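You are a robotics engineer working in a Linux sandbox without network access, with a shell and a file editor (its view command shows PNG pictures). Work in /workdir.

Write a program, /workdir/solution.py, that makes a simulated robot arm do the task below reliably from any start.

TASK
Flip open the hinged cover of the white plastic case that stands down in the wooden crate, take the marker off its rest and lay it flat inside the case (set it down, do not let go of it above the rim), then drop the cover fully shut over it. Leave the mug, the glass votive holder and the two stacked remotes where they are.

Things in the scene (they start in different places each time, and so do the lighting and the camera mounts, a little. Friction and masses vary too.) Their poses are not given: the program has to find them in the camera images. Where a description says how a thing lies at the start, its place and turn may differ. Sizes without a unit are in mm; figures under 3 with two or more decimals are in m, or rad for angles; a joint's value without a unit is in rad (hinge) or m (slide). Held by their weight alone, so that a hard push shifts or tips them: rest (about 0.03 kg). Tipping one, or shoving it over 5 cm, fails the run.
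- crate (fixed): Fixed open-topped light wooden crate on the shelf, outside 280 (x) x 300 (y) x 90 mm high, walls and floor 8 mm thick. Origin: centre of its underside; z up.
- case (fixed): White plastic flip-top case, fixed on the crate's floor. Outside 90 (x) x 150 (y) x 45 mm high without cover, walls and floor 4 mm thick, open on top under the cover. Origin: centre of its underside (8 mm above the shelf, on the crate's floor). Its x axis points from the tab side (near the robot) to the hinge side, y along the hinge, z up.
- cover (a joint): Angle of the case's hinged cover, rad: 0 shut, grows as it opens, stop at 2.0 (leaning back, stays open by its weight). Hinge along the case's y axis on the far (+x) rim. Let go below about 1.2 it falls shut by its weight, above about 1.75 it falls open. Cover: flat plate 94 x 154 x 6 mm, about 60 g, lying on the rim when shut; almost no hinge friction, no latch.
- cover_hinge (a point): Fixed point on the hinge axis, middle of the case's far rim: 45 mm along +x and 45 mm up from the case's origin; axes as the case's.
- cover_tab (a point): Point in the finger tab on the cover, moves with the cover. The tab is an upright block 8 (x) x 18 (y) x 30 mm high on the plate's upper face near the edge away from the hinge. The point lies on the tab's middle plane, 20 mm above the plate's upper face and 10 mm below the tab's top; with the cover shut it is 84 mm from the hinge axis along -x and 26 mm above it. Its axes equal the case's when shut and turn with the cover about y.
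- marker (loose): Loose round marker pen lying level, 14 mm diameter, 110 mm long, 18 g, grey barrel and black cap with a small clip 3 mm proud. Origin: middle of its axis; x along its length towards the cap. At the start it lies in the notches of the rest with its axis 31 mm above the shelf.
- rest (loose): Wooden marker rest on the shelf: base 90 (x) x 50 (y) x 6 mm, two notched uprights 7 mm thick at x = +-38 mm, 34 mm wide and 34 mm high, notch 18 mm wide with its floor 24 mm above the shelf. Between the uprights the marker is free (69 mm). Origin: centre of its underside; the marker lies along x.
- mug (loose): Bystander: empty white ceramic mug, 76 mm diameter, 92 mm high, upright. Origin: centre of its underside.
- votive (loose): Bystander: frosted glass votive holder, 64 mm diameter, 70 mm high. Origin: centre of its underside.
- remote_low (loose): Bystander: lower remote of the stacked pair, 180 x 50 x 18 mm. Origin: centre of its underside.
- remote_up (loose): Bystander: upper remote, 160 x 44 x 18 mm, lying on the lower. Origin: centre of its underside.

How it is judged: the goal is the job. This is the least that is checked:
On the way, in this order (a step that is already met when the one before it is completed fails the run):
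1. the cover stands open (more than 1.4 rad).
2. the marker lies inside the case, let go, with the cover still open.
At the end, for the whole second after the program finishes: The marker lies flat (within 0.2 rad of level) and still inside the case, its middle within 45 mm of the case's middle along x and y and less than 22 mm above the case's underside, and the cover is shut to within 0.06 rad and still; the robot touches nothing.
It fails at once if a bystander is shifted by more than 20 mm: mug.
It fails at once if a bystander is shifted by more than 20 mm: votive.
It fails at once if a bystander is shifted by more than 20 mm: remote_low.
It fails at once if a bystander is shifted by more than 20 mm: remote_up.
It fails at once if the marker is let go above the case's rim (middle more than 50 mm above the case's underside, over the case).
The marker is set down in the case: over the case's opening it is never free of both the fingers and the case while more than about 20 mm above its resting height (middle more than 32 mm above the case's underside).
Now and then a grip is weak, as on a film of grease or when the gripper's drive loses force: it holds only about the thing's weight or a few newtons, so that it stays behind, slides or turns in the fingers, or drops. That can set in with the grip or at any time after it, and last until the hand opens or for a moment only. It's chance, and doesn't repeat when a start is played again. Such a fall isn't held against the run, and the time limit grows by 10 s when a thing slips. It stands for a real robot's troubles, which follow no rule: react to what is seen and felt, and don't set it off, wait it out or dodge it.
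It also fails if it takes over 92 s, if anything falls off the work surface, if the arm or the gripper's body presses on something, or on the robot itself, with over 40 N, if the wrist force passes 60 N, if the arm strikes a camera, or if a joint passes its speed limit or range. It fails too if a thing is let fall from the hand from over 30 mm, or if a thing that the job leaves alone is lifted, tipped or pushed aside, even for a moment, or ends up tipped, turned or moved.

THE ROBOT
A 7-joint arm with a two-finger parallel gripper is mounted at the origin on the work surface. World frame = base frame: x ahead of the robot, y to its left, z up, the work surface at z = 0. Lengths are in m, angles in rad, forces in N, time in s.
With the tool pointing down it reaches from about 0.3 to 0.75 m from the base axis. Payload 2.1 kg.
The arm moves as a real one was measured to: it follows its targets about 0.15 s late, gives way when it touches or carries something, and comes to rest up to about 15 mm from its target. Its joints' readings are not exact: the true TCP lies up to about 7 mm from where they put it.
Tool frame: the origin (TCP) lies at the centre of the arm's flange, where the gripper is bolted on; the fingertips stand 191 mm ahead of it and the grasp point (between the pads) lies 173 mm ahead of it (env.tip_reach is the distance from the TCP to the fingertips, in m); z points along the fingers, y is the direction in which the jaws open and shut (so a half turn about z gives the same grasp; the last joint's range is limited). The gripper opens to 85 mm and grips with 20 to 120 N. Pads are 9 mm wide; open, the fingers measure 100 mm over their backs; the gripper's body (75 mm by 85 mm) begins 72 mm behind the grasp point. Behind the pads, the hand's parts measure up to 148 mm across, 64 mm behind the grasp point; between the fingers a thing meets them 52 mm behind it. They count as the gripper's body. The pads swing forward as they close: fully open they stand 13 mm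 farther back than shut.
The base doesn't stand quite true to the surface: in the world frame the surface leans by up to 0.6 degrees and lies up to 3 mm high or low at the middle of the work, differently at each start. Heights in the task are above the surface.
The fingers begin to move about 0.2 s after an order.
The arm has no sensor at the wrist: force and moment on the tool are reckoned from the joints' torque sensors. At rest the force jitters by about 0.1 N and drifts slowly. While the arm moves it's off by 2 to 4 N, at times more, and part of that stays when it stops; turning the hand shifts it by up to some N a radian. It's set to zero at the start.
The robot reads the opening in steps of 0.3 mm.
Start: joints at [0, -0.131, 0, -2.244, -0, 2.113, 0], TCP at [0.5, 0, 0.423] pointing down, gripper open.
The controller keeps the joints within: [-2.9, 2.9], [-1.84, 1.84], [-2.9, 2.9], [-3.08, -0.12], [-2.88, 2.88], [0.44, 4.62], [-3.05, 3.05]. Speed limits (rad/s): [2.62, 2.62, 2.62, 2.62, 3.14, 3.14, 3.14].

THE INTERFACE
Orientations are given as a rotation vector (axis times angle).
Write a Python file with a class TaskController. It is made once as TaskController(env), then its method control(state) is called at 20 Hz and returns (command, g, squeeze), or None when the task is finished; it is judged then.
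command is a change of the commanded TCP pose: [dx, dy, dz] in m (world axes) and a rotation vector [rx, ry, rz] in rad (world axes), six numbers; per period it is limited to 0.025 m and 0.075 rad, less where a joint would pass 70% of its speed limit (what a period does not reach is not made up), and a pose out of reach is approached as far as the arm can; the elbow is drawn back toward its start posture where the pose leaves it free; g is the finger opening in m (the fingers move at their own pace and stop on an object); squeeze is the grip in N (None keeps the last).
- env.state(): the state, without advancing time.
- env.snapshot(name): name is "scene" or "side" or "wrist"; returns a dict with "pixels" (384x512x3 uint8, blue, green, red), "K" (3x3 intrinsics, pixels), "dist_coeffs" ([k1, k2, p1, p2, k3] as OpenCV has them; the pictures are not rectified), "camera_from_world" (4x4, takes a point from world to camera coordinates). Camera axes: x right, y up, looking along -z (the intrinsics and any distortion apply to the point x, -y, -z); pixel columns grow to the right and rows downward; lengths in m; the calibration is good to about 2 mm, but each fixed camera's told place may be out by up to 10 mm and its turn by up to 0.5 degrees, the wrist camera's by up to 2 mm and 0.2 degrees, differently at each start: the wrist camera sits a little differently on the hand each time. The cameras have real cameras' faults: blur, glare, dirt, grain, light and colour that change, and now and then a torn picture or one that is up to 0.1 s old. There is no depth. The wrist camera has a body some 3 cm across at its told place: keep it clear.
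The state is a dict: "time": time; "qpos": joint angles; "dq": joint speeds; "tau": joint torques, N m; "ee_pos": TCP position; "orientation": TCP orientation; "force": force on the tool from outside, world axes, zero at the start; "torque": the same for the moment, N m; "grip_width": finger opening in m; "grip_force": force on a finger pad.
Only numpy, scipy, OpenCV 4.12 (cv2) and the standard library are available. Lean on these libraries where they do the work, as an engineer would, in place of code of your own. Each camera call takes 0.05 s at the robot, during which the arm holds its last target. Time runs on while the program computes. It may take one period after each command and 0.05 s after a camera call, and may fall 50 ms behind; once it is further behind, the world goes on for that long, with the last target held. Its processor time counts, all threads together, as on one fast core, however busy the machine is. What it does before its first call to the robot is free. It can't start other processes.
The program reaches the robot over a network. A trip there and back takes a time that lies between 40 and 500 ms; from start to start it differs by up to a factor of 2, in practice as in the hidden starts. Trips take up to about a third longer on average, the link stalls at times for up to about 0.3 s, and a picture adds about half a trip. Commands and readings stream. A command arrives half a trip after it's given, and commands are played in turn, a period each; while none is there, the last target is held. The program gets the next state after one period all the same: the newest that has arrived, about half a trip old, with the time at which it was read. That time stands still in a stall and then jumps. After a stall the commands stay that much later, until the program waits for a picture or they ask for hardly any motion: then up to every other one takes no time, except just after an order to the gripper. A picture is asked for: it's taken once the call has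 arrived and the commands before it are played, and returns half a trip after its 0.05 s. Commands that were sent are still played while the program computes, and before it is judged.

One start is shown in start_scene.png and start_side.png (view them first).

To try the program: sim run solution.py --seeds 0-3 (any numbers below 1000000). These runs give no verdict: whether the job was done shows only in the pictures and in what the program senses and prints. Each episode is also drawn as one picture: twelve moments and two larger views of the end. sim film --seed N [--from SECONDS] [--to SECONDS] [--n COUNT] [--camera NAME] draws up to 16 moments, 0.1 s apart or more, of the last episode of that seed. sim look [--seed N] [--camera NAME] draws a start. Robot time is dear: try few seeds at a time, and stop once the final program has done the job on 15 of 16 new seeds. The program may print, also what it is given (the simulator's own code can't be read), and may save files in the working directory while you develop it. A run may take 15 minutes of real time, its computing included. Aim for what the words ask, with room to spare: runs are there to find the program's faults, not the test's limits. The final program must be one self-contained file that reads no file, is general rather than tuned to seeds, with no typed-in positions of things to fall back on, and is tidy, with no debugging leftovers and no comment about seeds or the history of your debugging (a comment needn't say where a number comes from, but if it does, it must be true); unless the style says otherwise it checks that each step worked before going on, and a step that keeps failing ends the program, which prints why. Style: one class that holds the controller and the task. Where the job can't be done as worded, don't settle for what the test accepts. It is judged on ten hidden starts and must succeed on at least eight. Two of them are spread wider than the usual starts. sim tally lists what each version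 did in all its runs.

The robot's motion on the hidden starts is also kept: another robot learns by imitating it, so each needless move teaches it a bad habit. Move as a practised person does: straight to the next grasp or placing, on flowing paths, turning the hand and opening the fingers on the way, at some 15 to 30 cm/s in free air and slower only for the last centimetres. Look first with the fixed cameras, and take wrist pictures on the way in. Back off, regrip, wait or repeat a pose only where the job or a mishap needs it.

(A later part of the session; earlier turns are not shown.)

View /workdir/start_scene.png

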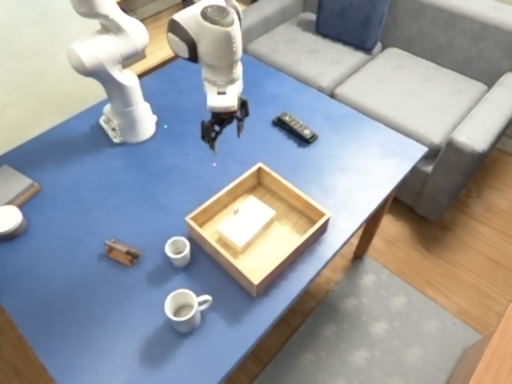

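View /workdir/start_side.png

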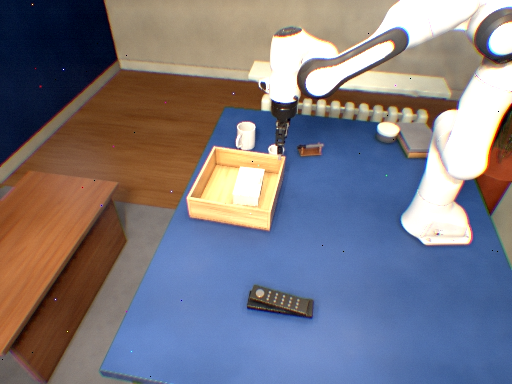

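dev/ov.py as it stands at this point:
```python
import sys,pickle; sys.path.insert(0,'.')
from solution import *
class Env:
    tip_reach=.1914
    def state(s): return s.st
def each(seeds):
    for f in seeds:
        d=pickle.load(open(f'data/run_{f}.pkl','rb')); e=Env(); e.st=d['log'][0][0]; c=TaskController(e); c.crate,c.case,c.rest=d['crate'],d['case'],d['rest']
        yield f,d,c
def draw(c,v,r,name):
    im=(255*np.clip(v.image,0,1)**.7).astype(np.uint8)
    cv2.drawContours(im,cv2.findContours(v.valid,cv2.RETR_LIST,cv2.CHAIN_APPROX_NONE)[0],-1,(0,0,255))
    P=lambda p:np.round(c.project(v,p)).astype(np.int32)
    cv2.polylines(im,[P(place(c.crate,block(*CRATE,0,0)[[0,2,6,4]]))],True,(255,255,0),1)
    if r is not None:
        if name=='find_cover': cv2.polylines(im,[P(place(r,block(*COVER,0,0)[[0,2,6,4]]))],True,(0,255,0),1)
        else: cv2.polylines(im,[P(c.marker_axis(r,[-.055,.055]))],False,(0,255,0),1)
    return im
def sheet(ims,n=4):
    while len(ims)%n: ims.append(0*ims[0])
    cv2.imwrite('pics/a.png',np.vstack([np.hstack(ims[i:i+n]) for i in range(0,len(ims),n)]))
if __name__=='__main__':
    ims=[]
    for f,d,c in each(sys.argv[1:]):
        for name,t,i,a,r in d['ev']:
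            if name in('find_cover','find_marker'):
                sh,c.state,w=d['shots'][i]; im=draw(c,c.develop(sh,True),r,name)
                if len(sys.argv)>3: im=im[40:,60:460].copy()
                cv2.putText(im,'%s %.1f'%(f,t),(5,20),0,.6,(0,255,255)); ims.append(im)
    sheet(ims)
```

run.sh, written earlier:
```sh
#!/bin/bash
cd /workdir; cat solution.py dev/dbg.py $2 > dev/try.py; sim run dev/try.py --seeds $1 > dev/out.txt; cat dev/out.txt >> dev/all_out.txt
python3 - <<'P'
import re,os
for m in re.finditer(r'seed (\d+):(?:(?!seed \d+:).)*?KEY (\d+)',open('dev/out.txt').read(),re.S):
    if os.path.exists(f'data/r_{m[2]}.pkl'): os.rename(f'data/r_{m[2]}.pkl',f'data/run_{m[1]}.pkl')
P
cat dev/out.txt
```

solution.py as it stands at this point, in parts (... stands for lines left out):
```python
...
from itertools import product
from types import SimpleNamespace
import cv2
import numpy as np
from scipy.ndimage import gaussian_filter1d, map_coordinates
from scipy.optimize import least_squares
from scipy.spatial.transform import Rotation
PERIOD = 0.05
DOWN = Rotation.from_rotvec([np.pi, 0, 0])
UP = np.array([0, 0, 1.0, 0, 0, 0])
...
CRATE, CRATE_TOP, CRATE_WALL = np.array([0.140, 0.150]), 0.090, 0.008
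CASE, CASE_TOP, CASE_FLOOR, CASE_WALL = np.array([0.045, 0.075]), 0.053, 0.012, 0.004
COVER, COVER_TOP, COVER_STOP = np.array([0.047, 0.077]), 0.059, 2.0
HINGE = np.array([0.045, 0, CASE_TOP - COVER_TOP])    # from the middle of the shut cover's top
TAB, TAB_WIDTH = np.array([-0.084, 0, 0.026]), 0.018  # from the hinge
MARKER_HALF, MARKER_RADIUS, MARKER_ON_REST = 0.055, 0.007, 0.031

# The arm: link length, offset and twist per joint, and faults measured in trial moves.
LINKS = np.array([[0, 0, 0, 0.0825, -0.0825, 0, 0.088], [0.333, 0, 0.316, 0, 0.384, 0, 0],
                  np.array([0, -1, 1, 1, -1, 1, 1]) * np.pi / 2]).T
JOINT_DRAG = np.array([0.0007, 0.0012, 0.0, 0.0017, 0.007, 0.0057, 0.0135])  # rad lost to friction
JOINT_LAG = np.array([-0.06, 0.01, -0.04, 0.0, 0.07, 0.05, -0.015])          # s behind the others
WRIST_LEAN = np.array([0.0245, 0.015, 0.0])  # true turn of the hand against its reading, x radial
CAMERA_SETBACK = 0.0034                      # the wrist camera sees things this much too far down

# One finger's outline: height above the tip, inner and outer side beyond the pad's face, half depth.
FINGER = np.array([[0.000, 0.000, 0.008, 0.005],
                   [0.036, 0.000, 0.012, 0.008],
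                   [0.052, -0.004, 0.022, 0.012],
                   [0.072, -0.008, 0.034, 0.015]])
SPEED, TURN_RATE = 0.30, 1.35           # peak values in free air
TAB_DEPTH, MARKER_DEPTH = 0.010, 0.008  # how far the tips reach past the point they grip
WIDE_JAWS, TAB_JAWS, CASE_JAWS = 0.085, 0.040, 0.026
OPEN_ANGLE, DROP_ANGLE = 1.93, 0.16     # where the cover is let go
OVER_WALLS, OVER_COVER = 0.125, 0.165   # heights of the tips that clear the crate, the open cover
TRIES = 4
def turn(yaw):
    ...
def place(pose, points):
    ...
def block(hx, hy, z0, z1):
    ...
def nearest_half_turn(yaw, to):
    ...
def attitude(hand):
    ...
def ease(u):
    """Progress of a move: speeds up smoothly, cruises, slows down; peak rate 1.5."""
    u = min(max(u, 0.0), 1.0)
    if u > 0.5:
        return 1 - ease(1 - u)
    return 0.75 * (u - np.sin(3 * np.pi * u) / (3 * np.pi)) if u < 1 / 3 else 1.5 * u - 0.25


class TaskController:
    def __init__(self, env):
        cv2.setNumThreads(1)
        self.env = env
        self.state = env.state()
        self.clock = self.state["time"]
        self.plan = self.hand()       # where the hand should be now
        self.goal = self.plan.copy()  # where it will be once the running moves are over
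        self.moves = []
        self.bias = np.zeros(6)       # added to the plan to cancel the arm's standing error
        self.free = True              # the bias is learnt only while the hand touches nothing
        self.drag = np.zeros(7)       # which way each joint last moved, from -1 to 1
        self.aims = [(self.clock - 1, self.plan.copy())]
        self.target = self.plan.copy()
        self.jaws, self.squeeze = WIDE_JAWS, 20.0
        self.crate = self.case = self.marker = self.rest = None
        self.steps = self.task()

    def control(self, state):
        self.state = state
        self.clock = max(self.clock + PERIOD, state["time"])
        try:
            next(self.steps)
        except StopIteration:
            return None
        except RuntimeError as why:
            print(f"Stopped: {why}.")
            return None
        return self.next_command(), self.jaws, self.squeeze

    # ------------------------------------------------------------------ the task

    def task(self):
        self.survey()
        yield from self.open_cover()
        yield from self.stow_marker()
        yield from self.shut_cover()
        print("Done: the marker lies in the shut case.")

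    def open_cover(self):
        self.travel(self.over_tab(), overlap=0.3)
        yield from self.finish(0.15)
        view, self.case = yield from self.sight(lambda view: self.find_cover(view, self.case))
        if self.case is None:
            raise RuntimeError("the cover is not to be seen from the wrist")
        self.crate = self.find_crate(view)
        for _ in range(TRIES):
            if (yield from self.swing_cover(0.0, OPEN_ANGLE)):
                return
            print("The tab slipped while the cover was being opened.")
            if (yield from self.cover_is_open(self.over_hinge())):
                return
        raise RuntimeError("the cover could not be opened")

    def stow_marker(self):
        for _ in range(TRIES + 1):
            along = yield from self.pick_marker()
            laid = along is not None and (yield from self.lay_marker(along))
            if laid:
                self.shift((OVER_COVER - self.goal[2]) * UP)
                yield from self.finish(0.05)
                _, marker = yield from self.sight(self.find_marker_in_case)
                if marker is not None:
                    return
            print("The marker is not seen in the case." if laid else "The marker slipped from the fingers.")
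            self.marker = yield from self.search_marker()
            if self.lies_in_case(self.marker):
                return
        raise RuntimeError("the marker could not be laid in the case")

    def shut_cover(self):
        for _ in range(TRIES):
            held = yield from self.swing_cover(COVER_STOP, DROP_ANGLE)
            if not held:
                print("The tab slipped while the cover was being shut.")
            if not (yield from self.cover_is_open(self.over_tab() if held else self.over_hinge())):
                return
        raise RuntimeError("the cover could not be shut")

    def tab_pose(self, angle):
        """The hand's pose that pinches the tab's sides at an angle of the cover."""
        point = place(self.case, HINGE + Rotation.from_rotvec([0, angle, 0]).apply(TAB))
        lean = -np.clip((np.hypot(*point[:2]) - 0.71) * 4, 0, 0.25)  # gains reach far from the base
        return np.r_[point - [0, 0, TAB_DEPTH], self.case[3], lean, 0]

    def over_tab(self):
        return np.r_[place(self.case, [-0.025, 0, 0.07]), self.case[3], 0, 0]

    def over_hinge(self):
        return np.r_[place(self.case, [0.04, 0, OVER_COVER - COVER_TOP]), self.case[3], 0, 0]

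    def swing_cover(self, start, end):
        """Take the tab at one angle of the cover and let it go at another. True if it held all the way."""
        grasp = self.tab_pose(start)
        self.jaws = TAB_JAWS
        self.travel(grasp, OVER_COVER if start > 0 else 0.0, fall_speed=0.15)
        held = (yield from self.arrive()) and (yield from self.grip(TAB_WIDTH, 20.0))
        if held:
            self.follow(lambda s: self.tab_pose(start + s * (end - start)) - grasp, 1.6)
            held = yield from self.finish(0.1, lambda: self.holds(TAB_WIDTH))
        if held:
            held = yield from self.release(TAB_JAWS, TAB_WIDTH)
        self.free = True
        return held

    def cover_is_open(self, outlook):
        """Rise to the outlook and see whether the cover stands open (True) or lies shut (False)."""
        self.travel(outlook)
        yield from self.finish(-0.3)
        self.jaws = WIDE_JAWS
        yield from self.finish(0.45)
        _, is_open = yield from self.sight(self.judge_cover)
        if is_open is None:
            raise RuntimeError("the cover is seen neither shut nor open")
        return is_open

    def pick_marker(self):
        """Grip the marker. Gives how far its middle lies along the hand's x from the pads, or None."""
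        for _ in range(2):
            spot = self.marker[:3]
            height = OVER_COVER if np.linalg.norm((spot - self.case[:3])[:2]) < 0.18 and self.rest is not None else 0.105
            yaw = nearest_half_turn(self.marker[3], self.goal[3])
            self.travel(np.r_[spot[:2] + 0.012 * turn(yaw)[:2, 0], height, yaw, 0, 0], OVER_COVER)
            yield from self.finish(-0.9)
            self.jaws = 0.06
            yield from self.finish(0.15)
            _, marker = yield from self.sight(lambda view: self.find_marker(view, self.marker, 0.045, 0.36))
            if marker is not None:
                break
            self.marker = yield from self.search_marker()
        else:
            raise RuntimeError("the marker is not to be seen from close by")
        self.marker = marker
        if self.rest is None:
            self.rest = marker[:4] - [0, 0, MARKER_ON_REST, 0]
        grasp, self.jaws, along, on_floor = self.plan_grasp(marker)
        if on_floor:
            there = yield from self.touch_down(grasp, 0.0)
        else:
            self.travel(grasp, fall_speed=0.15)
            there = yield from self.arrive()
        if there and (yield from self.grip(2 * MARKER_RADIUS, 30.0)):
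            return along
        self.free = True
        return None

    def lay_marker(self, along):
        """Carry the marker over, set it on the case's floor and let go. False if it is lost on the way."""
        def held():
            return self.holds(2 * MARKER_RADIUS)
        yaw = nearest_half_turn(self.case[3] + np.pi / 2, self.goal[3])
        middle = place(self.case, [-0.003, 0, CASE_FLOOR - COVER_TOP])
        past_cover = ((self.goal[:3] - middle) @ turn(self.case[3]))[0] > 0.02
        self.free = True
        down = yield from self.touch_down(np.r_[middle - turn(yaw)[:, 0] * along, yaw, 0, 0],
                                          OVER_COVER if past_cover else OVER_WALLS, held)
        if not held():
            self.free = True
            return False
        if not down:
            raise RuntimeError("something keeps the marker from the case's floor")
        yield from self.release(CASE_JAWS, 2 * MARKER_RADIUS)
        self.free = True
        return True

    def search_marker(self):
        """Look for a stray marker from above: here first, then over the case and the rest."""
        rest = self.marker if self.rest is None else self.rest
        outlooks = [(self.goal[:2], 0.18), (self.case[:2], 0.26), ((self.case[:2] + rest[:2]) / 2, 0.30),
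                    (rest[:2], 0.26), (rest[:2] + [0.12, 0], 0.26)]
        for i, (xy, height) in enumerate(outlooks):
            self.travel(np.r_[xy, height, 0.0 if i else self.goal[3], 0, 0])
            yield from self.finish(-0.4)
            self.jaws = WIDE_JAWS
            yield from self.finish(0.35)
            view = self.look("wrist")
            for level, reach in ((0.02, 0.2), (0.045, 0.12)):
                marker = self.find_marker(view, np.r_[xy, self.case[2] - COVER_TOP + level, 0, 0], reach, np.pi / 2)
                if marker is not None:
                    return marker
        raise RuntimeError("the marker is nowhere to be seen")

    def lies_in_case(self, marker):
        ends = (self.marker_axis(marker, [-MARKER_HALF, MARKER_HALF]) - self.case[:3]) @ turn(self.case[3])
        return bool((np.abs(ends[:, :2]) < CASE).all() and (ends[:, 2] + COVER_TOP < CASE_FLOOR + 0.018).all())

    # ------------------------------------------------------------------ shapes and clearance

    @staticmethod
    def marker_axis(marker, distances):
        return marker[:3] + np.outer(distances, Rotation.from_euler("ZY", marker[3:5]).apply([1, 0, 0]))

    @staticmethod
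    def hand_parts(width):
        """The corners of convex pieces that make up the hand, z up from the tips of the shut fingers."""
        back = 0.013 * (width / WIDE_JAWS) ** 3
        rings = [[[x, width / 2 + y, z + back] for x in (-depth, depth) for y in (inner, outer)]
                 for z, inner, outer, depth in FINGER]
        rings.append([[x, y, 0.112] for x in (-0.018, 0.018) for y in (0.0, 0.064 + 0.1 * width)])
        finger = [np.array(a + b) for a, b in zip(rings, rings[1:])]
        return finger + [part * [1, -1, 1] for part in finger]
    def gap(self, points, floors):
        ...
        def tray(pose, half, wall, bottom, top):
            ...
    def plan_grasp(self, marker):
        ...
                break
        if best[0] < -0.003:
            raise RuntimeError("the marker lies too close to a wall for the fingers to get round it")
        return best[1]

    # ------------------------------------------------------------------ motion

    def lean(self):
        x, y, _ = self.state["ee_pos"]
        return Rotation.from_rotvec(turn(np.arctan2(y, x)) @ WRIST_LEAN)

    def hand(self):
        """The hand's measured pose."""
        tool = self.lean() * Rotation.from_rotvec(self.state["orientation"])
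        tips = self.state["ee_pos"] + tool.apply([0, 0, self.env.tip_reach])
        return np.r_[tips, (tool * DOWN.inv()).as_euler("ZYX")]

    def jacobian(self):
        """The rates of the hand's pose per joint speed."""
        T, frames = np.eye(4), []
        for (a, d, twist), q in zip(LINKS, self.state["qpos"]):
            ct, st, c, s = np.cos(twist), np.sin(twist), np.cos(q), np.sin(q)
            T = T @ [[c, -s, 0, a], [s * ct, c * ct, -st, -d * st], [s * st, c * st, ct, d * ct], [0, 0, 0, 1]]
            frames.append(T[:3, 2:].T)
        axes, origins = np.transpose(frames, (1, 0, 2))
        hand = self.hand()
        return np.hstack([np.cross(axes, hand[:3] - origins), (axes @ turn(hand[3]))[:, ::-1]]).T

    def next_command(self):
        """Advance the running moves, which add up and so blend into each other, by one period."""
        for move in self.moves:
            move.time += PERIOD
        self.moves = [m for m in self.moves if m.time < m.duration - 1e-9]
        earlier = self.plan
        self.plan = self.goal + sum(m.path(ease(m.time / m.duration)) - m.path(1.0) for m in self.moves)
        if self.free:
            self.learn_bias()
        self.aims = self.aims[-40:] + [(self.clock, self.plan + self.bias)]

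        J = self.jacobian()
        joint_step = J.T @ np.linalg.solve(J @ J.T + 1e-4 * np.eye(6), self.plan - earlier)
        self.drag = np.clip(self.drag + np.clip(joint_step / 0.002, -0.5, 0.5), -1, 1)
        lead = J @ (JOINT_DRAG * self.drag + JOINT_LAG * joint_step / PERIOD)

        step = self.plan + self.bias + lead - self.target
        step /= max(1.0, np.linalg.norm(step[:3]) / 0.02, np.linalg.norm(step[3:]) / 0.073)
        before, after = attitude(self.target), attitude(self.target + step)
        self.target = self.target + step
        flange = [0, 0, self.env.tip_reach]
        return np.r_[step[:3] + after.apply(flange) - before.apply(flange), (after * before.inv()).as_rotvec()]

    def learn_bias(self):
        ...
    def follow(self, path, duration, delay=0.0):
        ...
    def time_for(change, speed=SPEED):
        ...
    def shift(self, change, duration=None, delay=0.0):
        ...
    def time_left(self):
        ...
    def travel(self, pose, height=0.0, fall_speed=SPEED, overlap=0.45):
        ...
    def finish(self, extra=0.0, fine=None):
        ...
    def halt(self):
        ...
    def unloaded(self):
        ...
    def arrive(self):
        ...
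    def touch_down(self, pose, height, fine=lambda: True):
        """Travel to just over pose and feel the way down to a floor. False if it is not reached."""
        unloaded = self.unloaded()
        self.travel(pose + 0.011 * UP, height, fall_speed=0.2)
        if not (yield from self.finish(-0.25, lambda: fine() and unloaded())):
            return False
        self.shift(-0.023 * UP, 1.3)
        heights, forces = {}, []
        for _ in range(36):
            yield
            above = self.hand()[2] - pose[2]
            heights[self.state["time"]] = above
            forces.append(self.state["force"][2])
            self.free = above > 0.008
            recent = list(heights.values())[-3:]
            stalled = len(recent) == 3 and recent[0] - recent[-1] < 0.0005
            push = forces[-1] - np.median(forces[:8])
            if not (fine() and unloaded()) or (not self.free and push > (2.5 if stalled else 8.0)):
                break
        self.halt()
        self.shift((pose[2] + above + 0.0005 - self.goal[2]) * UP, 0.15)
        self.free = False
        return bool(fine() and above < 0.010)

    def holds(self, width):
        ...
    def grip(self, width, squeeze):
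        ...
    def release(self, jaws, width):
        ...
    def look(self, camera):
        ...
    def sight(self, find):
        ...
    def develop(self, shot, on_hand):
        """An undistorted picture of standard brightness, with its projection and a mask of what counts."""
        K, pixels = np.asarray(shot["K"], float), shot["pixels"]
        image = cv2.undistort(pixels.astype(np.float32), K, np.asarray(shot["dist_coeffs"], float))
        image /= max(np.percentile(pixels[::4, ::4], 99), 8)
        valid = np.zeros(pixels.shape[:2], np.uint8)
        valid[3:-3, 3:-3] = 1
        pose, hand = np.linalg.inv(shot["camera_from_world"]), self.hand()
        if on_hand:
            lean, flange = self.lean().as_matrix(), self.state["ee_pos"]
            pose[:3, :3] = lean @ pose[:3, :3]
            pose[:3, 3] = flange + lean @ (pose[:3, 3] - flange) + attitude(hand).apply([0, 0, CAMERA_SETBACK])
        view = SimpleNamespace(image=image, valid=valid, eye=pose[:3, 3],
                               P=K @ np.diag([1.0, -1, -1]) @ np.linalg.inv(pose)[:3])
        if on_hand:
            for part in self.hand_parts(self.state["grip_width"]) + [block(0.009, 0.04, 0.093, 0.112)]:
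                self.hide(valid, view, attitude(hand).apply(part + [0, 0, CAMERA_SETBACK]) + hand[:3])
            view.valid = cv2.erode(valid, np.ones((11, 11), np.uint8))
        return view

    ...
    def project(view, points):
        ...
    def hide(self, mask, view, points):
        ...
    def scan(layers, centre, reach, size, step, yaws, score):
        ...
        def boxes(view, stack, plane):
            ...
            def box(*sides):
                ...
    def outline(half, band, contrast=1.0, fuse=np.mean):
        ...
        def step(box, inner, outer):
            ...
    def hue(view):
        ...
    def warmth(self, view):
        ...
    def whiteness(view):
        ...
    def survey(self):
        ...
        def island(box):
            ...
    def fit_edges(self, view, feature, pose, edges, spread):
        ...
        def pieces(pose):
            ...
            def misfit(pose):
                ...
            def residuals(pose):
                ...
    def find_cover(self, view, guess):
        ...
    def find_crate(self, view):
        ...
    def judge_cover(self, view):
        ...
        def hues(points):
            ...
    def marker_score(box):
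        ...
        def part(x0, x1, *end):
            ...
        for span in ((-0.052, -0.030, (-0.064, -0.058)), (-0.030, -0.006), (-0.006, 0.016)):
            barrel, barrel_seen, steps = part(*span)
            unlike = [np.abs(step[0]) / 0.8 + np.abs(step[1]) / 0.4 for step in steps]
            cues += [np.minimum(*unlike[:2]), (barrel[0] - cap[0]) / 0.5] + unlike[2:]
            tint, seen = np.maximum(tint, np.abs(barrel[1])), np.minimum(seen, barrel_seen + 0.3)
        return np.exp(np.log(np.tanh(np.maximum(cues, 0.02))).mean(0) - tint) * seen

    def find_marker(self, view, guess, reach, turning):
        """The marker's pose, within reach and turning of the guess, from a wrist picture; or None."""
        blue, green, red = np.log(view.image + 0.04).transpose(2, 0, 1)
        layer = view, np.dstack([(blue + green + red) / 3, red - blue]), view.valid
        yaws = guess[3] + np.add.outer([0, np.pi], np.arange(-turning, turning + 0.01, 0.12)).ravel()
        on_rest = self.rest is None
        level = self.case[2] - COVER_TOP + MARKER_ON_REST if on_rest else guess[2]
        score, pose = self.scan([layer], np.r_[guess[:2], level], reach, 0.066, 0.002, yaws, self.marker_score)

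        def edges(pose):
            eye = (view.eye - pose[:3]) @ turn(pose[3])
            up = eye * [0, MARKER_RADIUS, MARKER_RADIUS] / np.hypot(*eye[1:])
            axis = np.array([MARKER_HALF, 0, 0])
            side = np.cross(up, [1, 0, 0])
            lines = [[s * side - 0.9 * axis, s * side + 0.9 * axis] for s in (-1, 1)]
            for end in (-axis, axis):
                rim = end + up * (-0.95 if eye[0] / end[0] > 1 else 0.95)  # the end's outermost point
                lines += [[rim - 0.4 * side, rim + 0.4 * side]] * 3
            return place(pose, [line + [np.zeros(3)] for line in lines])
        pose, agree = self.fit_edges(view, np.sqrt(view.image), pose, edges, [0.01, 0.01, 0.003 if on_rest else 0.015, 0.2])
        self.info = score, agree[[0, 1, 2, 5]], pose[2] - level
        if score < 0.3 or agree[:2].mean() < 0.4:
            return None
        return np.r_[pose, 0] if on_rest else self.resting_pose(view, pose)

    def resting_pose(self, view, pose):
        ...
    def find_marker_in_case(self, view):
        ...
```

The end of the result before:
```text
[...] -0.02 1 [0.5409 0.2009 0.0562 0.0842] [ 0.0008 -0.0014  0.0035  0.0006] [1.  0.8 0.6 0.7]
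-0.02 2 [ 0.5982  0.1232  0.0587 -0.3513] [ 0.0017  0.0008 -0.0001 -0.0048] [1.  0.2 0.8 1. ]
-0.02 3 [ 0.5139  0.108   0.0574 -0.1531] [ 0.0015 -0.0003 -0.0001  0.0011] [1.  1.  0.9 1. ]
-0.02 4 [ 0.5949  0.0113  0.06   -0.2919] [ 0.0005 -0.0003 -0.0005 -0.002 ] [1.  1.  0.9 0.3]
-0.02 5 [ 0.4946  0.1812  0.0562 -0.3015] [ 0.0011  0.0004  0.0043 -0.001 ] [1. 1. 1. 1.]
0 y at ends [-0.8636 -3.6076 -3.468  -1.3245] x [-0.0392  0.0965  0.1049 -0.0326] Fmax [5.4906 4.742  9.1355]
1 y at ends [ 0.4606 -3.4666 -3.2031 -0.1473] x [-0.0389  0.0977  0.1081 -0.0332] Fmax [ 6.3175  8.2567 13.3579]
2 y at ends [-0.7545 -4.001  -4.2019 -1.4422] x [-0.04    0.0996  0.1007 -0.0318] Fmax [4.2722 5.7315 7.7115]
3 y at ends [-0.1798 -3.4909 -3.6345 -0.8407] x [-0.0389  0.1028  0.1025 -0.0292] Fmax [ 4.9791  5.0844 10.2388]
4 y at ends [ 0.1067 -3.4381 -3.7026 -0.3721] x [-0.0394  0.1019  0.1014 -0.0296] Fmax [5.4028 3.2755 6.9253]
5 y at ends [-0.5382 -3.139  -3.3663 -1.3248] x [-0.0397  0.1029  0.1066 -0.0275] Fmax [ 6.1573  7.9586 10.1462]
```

```bash
cd /workdir; python3 - <<'E'
s=open('solution.py').read()
def rep(a,b):
    global s
    assert s.count(a)==1,a
    s=s.replace(a,b)
rep("[0.0245, 0.015, 0.0])  # true","[0.0245, 0.015, -0.02])  # true")
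rep('''    def lean(self):
        x, y, _ = self.state["ee_pos"]
        return Rotation.from_rotvec(turn(np.arctan2(y, x)) @ WRIST_LEAN)
''','''    @staticmethod
    def lean(position):
        return Rotation.from_rotvec(turn(np.arctan2(position[1], position[0])) @ WRIST_LEAN)
''')
rep('tool = self.lean() *','tool = self.lean(self.state["ee_pos"]) *')
rep('''            lean, flange = self.lean().as_matrix(), self.state["ee_pos"]
''','''            flange = self.state["ee_pos"]
            lean = self.lean(flange).as_matrix()
''')
rep('''        before, after = attitude(self.target), attitude(self.target + step)
        self.target = self.target + step
        flange = [0, 0, self.env.tip_reach]
        return np.r_[step[:3] + after.apply(flange) - before.apply(flange), (after * before.inv()).as_rotvec()]
''','''        (here, before), (there, after) = self.flange(self.target), self.flange(self.target + step)
        self.target = self.target + step
        return np.r_[there - here, (after * before.inv()).as_rotvec()]
''')
rep('''    def jacobian(self):''','''    def flange(self, hand):
        """The TCP's position and orientation, as the arm reads them, for a pose of the hand."""
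        position = hand[:3] + attitude(hand).apply([0, 0, self.env.tip_reach])
        return position, self.lean(position).inv() * attitude(hand) * DOWN

    def jacobian(self):''')
rep('''            laid = along is not None and (yield from self.lay_marker(along))
            if laid:
                self.shift((OVER_COVER - self.goal[2]) * UP)
                yield from self.finish(0.05)
                _, marker = yield from self.sight(self.find_marker_in_case)
                if marker is not None:
                    return
            print("The marker is not seen in the case." if laid else "The marker slipped from the fingers.")
''','''            laid = along is not None and (yield from self.lay_marker(along))
            if laid:
                yield from self.reach_for_tab(COVER_STOP)  # from there the camera looks into the case
                if (yield from self.sight(self.find_marker_in_case))[1] is not None:
                    return
            print("The marker is not seen in the case." if laid else "The marker slipped from the fingers.")
''')
rep('''        grasp = self.tab_pose(start)
        self.jaws = TAB_JAWS
        self.travel(grasp, OVER_COVER if start > 0 else 0.0, fall_speed=0.15)
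        held =''','''        grasp = self.tab_pose(start)
        if not np.allclose(self.goal, grasp):
            yield from self.reach_for_tab(start)
        held =''')
rep('''    def swing_cover(self, start, end):''','''    def reach_for_tab(self, angle):
        self.travel(self.tab_pose(angle), OVER_COVER if angle > 0 else 0.0, fall_speed=0.15)
        yield from self.finish(-1.0)
        self.jaws = TAB_JAWS
        yield from self.finish(0.0, self.unloaded())

    def swing_cover(self, start, end):''')
rep("np.log(view.image + 0.04).transpose","np.log(np.maximum(view.image - 0.7 * np.percentile(view.image[::4, ::4], 3), 0) + 0.04).transpose")
rep("    def find_marker(self, view, guess, reach, turning):","    def find_marker(self, view, guess, reach, turning):")
rep("self.shift(-0.023 * UP, 1.3)","self.shift(-0.019 * UP, 1.3)")
rep("self.travel(pose + 0.011 * UP","self.travel(pose + 0.010 * UP")
open('solution.py','w').write(s)
E
cat > dev/probe5.py <<'E'

def _release(s,jaws,width):
    z=s.hand()[2]
    r=yield from _rel(s,jaws,width)
    if jaws==CASE_JAWS:
        g=s.goal.copy(); g[2]=s.case[2]-COVER_TOP+CASE_FLOOR
        s.free=False; s.shift((g[2]-0.009-s.goal[2])*UP,0.6); yield from s.finish(0.4)
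        print('DEPTH contact with marker %.1f, bare tips %.1f'%((z-g[2])*1e3,(s.hand()[2]-g[2])*1e3),s.state['force'])
    return r
_rel=TaskController.release; TaskController.release=_release
E
dev/run.sh 6-10 dev/probe5.py | grep -v -e plan_grasp -e release -e survey -e lies_in
```

```text
seed 6: ran (22.45 s, 0.16 s of it while the program computed)
  peaks (forces smoothed over 0.04 s; joint_speed as a share of its limit): {'wrist_N': 12.23, 'joint_speed': 0.41}
  printed:
    KEY 43248989
    2.00 find_cover [ 0.6167 -0.0147  0.0622 -0.128 ] [1.     0.5    0.8571 0.5   ]
    3.06 arrive True [-2.8 -0.5 -1.1]
    3.61 grip True (array([-0.9, -0.7,  0.4]), 0.0169)
    8.07 find_marker [ 0.5607 -0.3148  0.0355  0.3046  0.    ] (np.float32(0.8420901), array([0.9, 1. , 1. , 1. ]), np.float64(0.0013105993625930415))
    9.02 arrive True [-3.   1.4 -0.9]
    9.51 grip True (array([-0.9,  0.6, -0.5]), 0.0113)
    12.70 touch_down True [-4.0346 -0.6057 -0.4788]
    DEPTH contact with marker -0.5, bare tips -1.4 [-7.4016 -2.5787 11.3833]
    16.95 find_marker [ 0.6123 -0.0166  0.022   1.4638 -0.    ] (np.float32(0.56489056), array([0.5, 0.8, 1. , 1. ]), np.float64(-0.001253468036390433))
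    16.95 arrive True [-1.8  0.9 -0.7]
    17.67 grip True (array([ 2.5, -1.8, -0.4]), 0.0166)
    21.12 find_cover [ 0.6165 -0.0148  0.0622 -0.1269] [1.     0.5    0.8571 0.625 ]
    21.12 judge_cover False [-0.0001 -0.     -0.      0.0011]
    Done: the marker lies in the shut case.
seed 7: ran (54.37 s, 3.07 s of it while the program computed)
  peaks (forces smoothed over 0.04 s; joint_speed as a share of its limit): {'wrist_N': 57.42, 'joint_speed': 0.55}
  printed:
    KEY 43268916
    2.37 find_cover [0.5117 0.2383 0.0629 0.0696] [1.     0.5    0.8571 0.625 ]
    3.43 arrive True [-2.8 -1.5 -0.5]
    3.98 grip True (array([-0.7, -0.2,  0.8]), 0.0169)
    9.78 find_marker [ 0.3978 -0.3082  0.0288 -0.1341  0.    ] (np.float32(0.75902605), array([0.9, 0.9, 1. , 1. ]), np.float64(-0.006074181026265564))
    10.78 arrive True [-3.   0.4  1.4]
    11.33 grip True (array([-0.6,  0.2, -1. ]), 0.0116)
    15.29 touch_down True [-4.8724 -3.2891 -0.5245]
    DEPTH contact with marker -0.5, bare tips -1.4 [-6.5455 -3.6791 16.4392]
    19.69 find_marker None (np.float32(0.58197093), array([0.5, 0.2, 1. , 1. ]), np.float64(0.0012900088306401873))
    19.98 find_marker [ 0.5108  0.2287  0.0355 -1.4608 -0.2168] (np.float32(0.574038), array([0.9091, 0.5455, 1.    , 1.    ]), np.float64(0.008732982645814423))
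    20.29 find_marker [ 0.5155  0.2273  0.0348 -1.6073 -0.2358] (np.float32(0.5702277), array([0.5455, 0.3636, 1.    , 1.    ]), np.float64(0.002946185472981925))
    The marker is not seen in the case.
    21.58 find_marker None (np.float32(0.71651036), array([0.6667, 0.1   , 0.    , 1.    ]), np.float64(0.005611288618635593))
    21.58 find_marker None (np.float32(0.5778341), array([0.3333, 0.4444, 1.    , 1.    ]), np.float64(-0.009903313093868459))
    23.73 find_marker [ 0.4653  0.3736  0.0693 -0.1276 -0.4669] (np.float32(0.6194983), array([0.3333, 0.5714, 1.    , 1.    ]), np.float64(0.0180979357059674))
    23.73 search_marker [ 0.4653  0.3736  0.0693 -0.1276 -0.4669] 
    25.44 find_marker [0.4623 0.4093 0.031  3.0123 0.2572] (np.float32(0.50368434), array([0.3, 0.7, 1. , 0. ]), np.float64(-0.013962888486133106))
    28.52 arrive False [ 1.5  1.  19.6]
    The marker slipped from the fingers.
    30.02 find_marker None (np.float32(0.6499851), array([0.1429, 0.4286, 1.    , 1.    ]), np.float64(-0.02065304797067554))
    30.02 find_marker None (np.float32(0.5703135), array([0.25, 0.5 , 0.  , 0.  ]), np.float64(-0.0007957418901897162))
    32.36 find_marker None (np.float32(0.58618414), array([0.1667, 0.5714, 1.    , 1.    ]), np.float64(0.033864519478017316))
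    32.36 find_marker None (np.float32(0.53125364), array([0.1429, 0.5714, 0.    , 1.    ]), np.float64(0.0013779079884297316))
    35.08 find_marker [ 0.4912  0.235   0.0242 -1.0126  0.0136] (np.float32(0.46050203), array([0.3333, 0.6667, 0.    , 1.    ]), np.float64(0.004255898356611425))
    35.08 search_marker [ 0.4912  0.235   0.0242 -1.0126  0.0136] 
    37.42 find_marker [ 0.4886  0.2426  0.0475 -1.0073  0.447 ] (np.float32(0.4932849), array([0.125, 0.875, 1.   , 1.   ]), np.float64(-0.03457416871578921))
    39.04 arrive True [-0.3  2.5  0.4]
    39.60 grip False (array([-1.8,  2.8, -1.4]), 0.0)
    The marker slipped from the fingers.
    41.23 find_marker None (np.float32(0.6712627), array([0.    , 0.5714, 1.    , 0.    ]), np.float64(4.3550739449463305e-05))
    41.23 find_marker [ 0.4842  0.2399  0.0572 -1.1029  0.2061] (np.float32(0.5715729), array([0.5  , 0.625, 1.   , 1.   ]), np.float64(-0.01591897461665278))
    41.23 search_marker [ 0.4842  0.2399  0.0572 -1.1029  0.2061] 
    42.52 find_marker [ 0.4866  0.2424  0.058  -1.048   0.1641] (np.float32(0.55905557), array([0.5556, 0.5556, 1.    , 1.    ]), np.float64(-0.01355404868372552))
    44.98 touch_down True [-1.0341  1.4036 -7.7632]
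    45.77 grip False (array([-1.7, -1. , -0.6]), 0.0056)
    The marker slipped from the fingers.
    47.28 find_marker [ 0.4916  0.2334  0.022  -1.1451 -0.    ] (np.float32(0.56710064), array([0.4286, 0.4286, 0.    , 1.    ]), np.float64(-0.0016856888106729986))
    47.28 search_marker [ 0.4916  0.2334  0.022  -1.1451 -0.    ] 
    49.17 arrive True [-1.  -0.8  0.1]
    49.72 grip True (array([ 0.1, -0.5, -3.4]), 0.0169)
    52.97 find_cover [0.5114 0.2383 0.0627 0.0714] [1.     0.5    0.8571 0.625 ]
    52.97 judge_cover False [-0.0003 -0.     -0.0002  0.0019]
    Done: the marker lies in the shut case.
seed 8: ran (25.27 s, 0.12 s of it while the program computed)
  peaks (forces smoothed over 0.04 s; joint_speed as a share of its limit): {'wrist_N': 9.94, 'joint_speed': 0.47}
  printed:
    KEY 39822583
    2.20 find_cover [0.6225 0.1716 0.0591 0.0126] [1.     0.375  0.9286 0.375 ]
    3.59 arrive True [-4.1  0.9 -2.6]
    4.32 grip True (array([ 0.1, -0.1,  0.3]), 0.0169)
    9.64 find_marker [ 0.4624 -0.1627  0.0331 -0.4407  0.    ] (np.float32(0.93133116), array([1. , 0.8, 1. , 1. ]), np.float64(0.002028823025249246))
    10.84 arrive True [-2.3 -1.  -0.7]
    11.40 grip True (array([0.8, 0.4, 1. ]), 0.0113)
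    14.89 touch_down True [-1.1848 -1.8625  1.0828]
    DEPTH contact with marker 1.1, bare tips -0.7 [-2.3664  4.618   7.3987]
    19.28 find_marker [ 0.619   0.1649  0.019  -1.5455 -0.    ] (np.float32(0.67829126), array([1.    , 0.8182, 0.    , 1.    ]), np.float64(-0.005039160574241062))
    19.73 arrive True [ 2.3  2.9 -2.8]
    20.29 grip True (array([ 3.6,  0.7, -0.5]), 0.0166)
    23.93 find_cover [0.6222 0.1716 0.0586 0.0148] [1.     0.5    0.8462 0.625 ]
    23.93 judge_cover False [-0.0003 -0.     -0.0005  0.0022]
    Done: the marker lies in the shut case.
seed 9: ran (25.24 s, 0.27 s of it while the program computed)
  peaks (forces smoothed over 0.04 s; joint_speed as a share of its limit): {'wrist_N': 17.78, 'joint_speed': 0.42}
  printed:
    KEY 44541079
    2.09 find_cover [0.5583 0.1739 0.0571 0.2891] [0.8667 1.     0.7143 0.7778]
    3.20 arrive True [-2.8 -0.1 -0.9]
    3.69 grip True (array([-1.1, -0.9,  0.3]), 0.0169)
    9.61 find_marker [ 0.3157 -0.3175  0.0322 -0.8527  0.    ] (np.float32(0.7758704), array([1., 1., 1., 1.]), np.float64(0.0031647929088681193))
    10.87 arrive True [-1.5 -1.1 -0.8]
    11.37 grip True (array([0.8, 0.4, 0.1]), 0.0116)
    15.12 touch_down True [-7.0012 -1.6182  1.3114]
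    DEPTH contact with marker 1.3, bare tips 0.3 [-8.2799 -3.232  14.9254]
    19.21 find_marker None (np.float32(0.49856564), array([0.1818, 0.4   , 1.    , 1.    ]), np.float64(0.005115747810847556))
    19.41 find_marker None (np.float32(0.48970756), array([0.2727, 0.4545, 1.    , 1.    ]), np.float64(-0.008209808843248255))
    19.67 find_marker [ 0.5533  0.1581  0.0168 -1.1898  0.014 ] (np.float32(0.49245816), array([0.4545, 0.7273, 0.    , 1.    ]), np.float64(-0.007938376184016946))
    20.07 arrive True [ 0.2  1.  -2.8]
    20.56 grip True (array([ 1.7, -2. , -1.9]), 0.0169)
    23.91 find_cover [0.559  0.1737 0.0558 0.2814] [0.9333 0.     0.8571 0.5   ]
    23.91 judge_cover False [ 0.0006 -0.0003 -0.0013 -0.0077]
    Done: the marker lies in the shut case.
seed 10: ran (22.67 s, 0.15 s of it while the program computed)
  peaks (forces smoothed over 0.04 s; joint_speed as a share of its limit): {'wrist_N': 13.9, 'joint_speed': 0.42}
  printed:
    KEY 46065218
    1.95 find_cover [0.5124 0.0586 0.0597 0.0585] [1.     1.     0.7857 0.625 ]
    3.00 arrive True [-3.  -0.8 -1.4]
    3.55 grip True (array([0.1, 1. , 0.8]), 0.0169)
    7.96 find_marker [ 0.4823 -0.1324  0.0312  0.209   0.    ] (np.float32(0.7674913), array([0.9, 0.8, 1. , 1. ]), np.float64(-0.0005165804404147246))
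    9.22 arrive True [-2.1  0.2 -0.8]
    9.77 grip True (array([ 0.8, -0.3,  0.7]), 0.0116)
    12.92 touch_down True [-2.0832  1.0648  1.7817]
    DEPTH contact with marker 1.8, bare tips 1.1 [-3.8447 -0.132  11.5278]
    17.32 find_marker [0.509  0.054  0.0198 1.6213 0.0137] (np.float32(0.64188284), array([0.8, 1. , 1. , 1. ]), np.float64(-0.0009834761304920898))
    17.32 arrive True [ 2.9  2.6 -1.4]
    17.95 grip True (array([ 4.9,  0. , -2.4]), 0.0166)
    21.31 find_cover [0.5124 0.0586 0.0597 0.0583] [1.     0.625  0.8571 0.625 ]
    21.31 judge_cover False [ 0.     -0.      0.     -0.0002]
    Done: the marker lies in the shut case.
seed 6 drawn, picture: /workdir/pics/film_44_6.png
seed 7 drawn, picture: /workdir/pics/film_44_7.png
seed 8 drawn, picture: /workdir/pics/film_44_8.png
seed 9 drawn, picture: /workdir/pics/film_44_9.png
seed 10 drawn, picture: /workdir/pics/film_44_10.png
5 run
```

```bash
cd /workdir; python3 - <<'E'
import sys; sys.path.insert(0,'dev')
from ov import *
ims=[]
for f,d,c in each([6,7,8,9,10]):
    done=set()
    for name,t,i,a,r in d['ev']:
        if name=='find_marker' and t>13 and i not in done and not (f==7 and (19.9<t<20.5 or t>38)) and not(f==9 and 19.3<t<19.5):
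            done.add(i); sh,c.state,w=d['shots'][i]; im=draw(c,c.develop(sh,True),r,name); cv2.putText(im,'%s %.1f'%(f,t),(5,20),0,.6,(0,255,255)); ims.append(im)
sheet(ims,3)
E
```

View /workdir/pics/a.png

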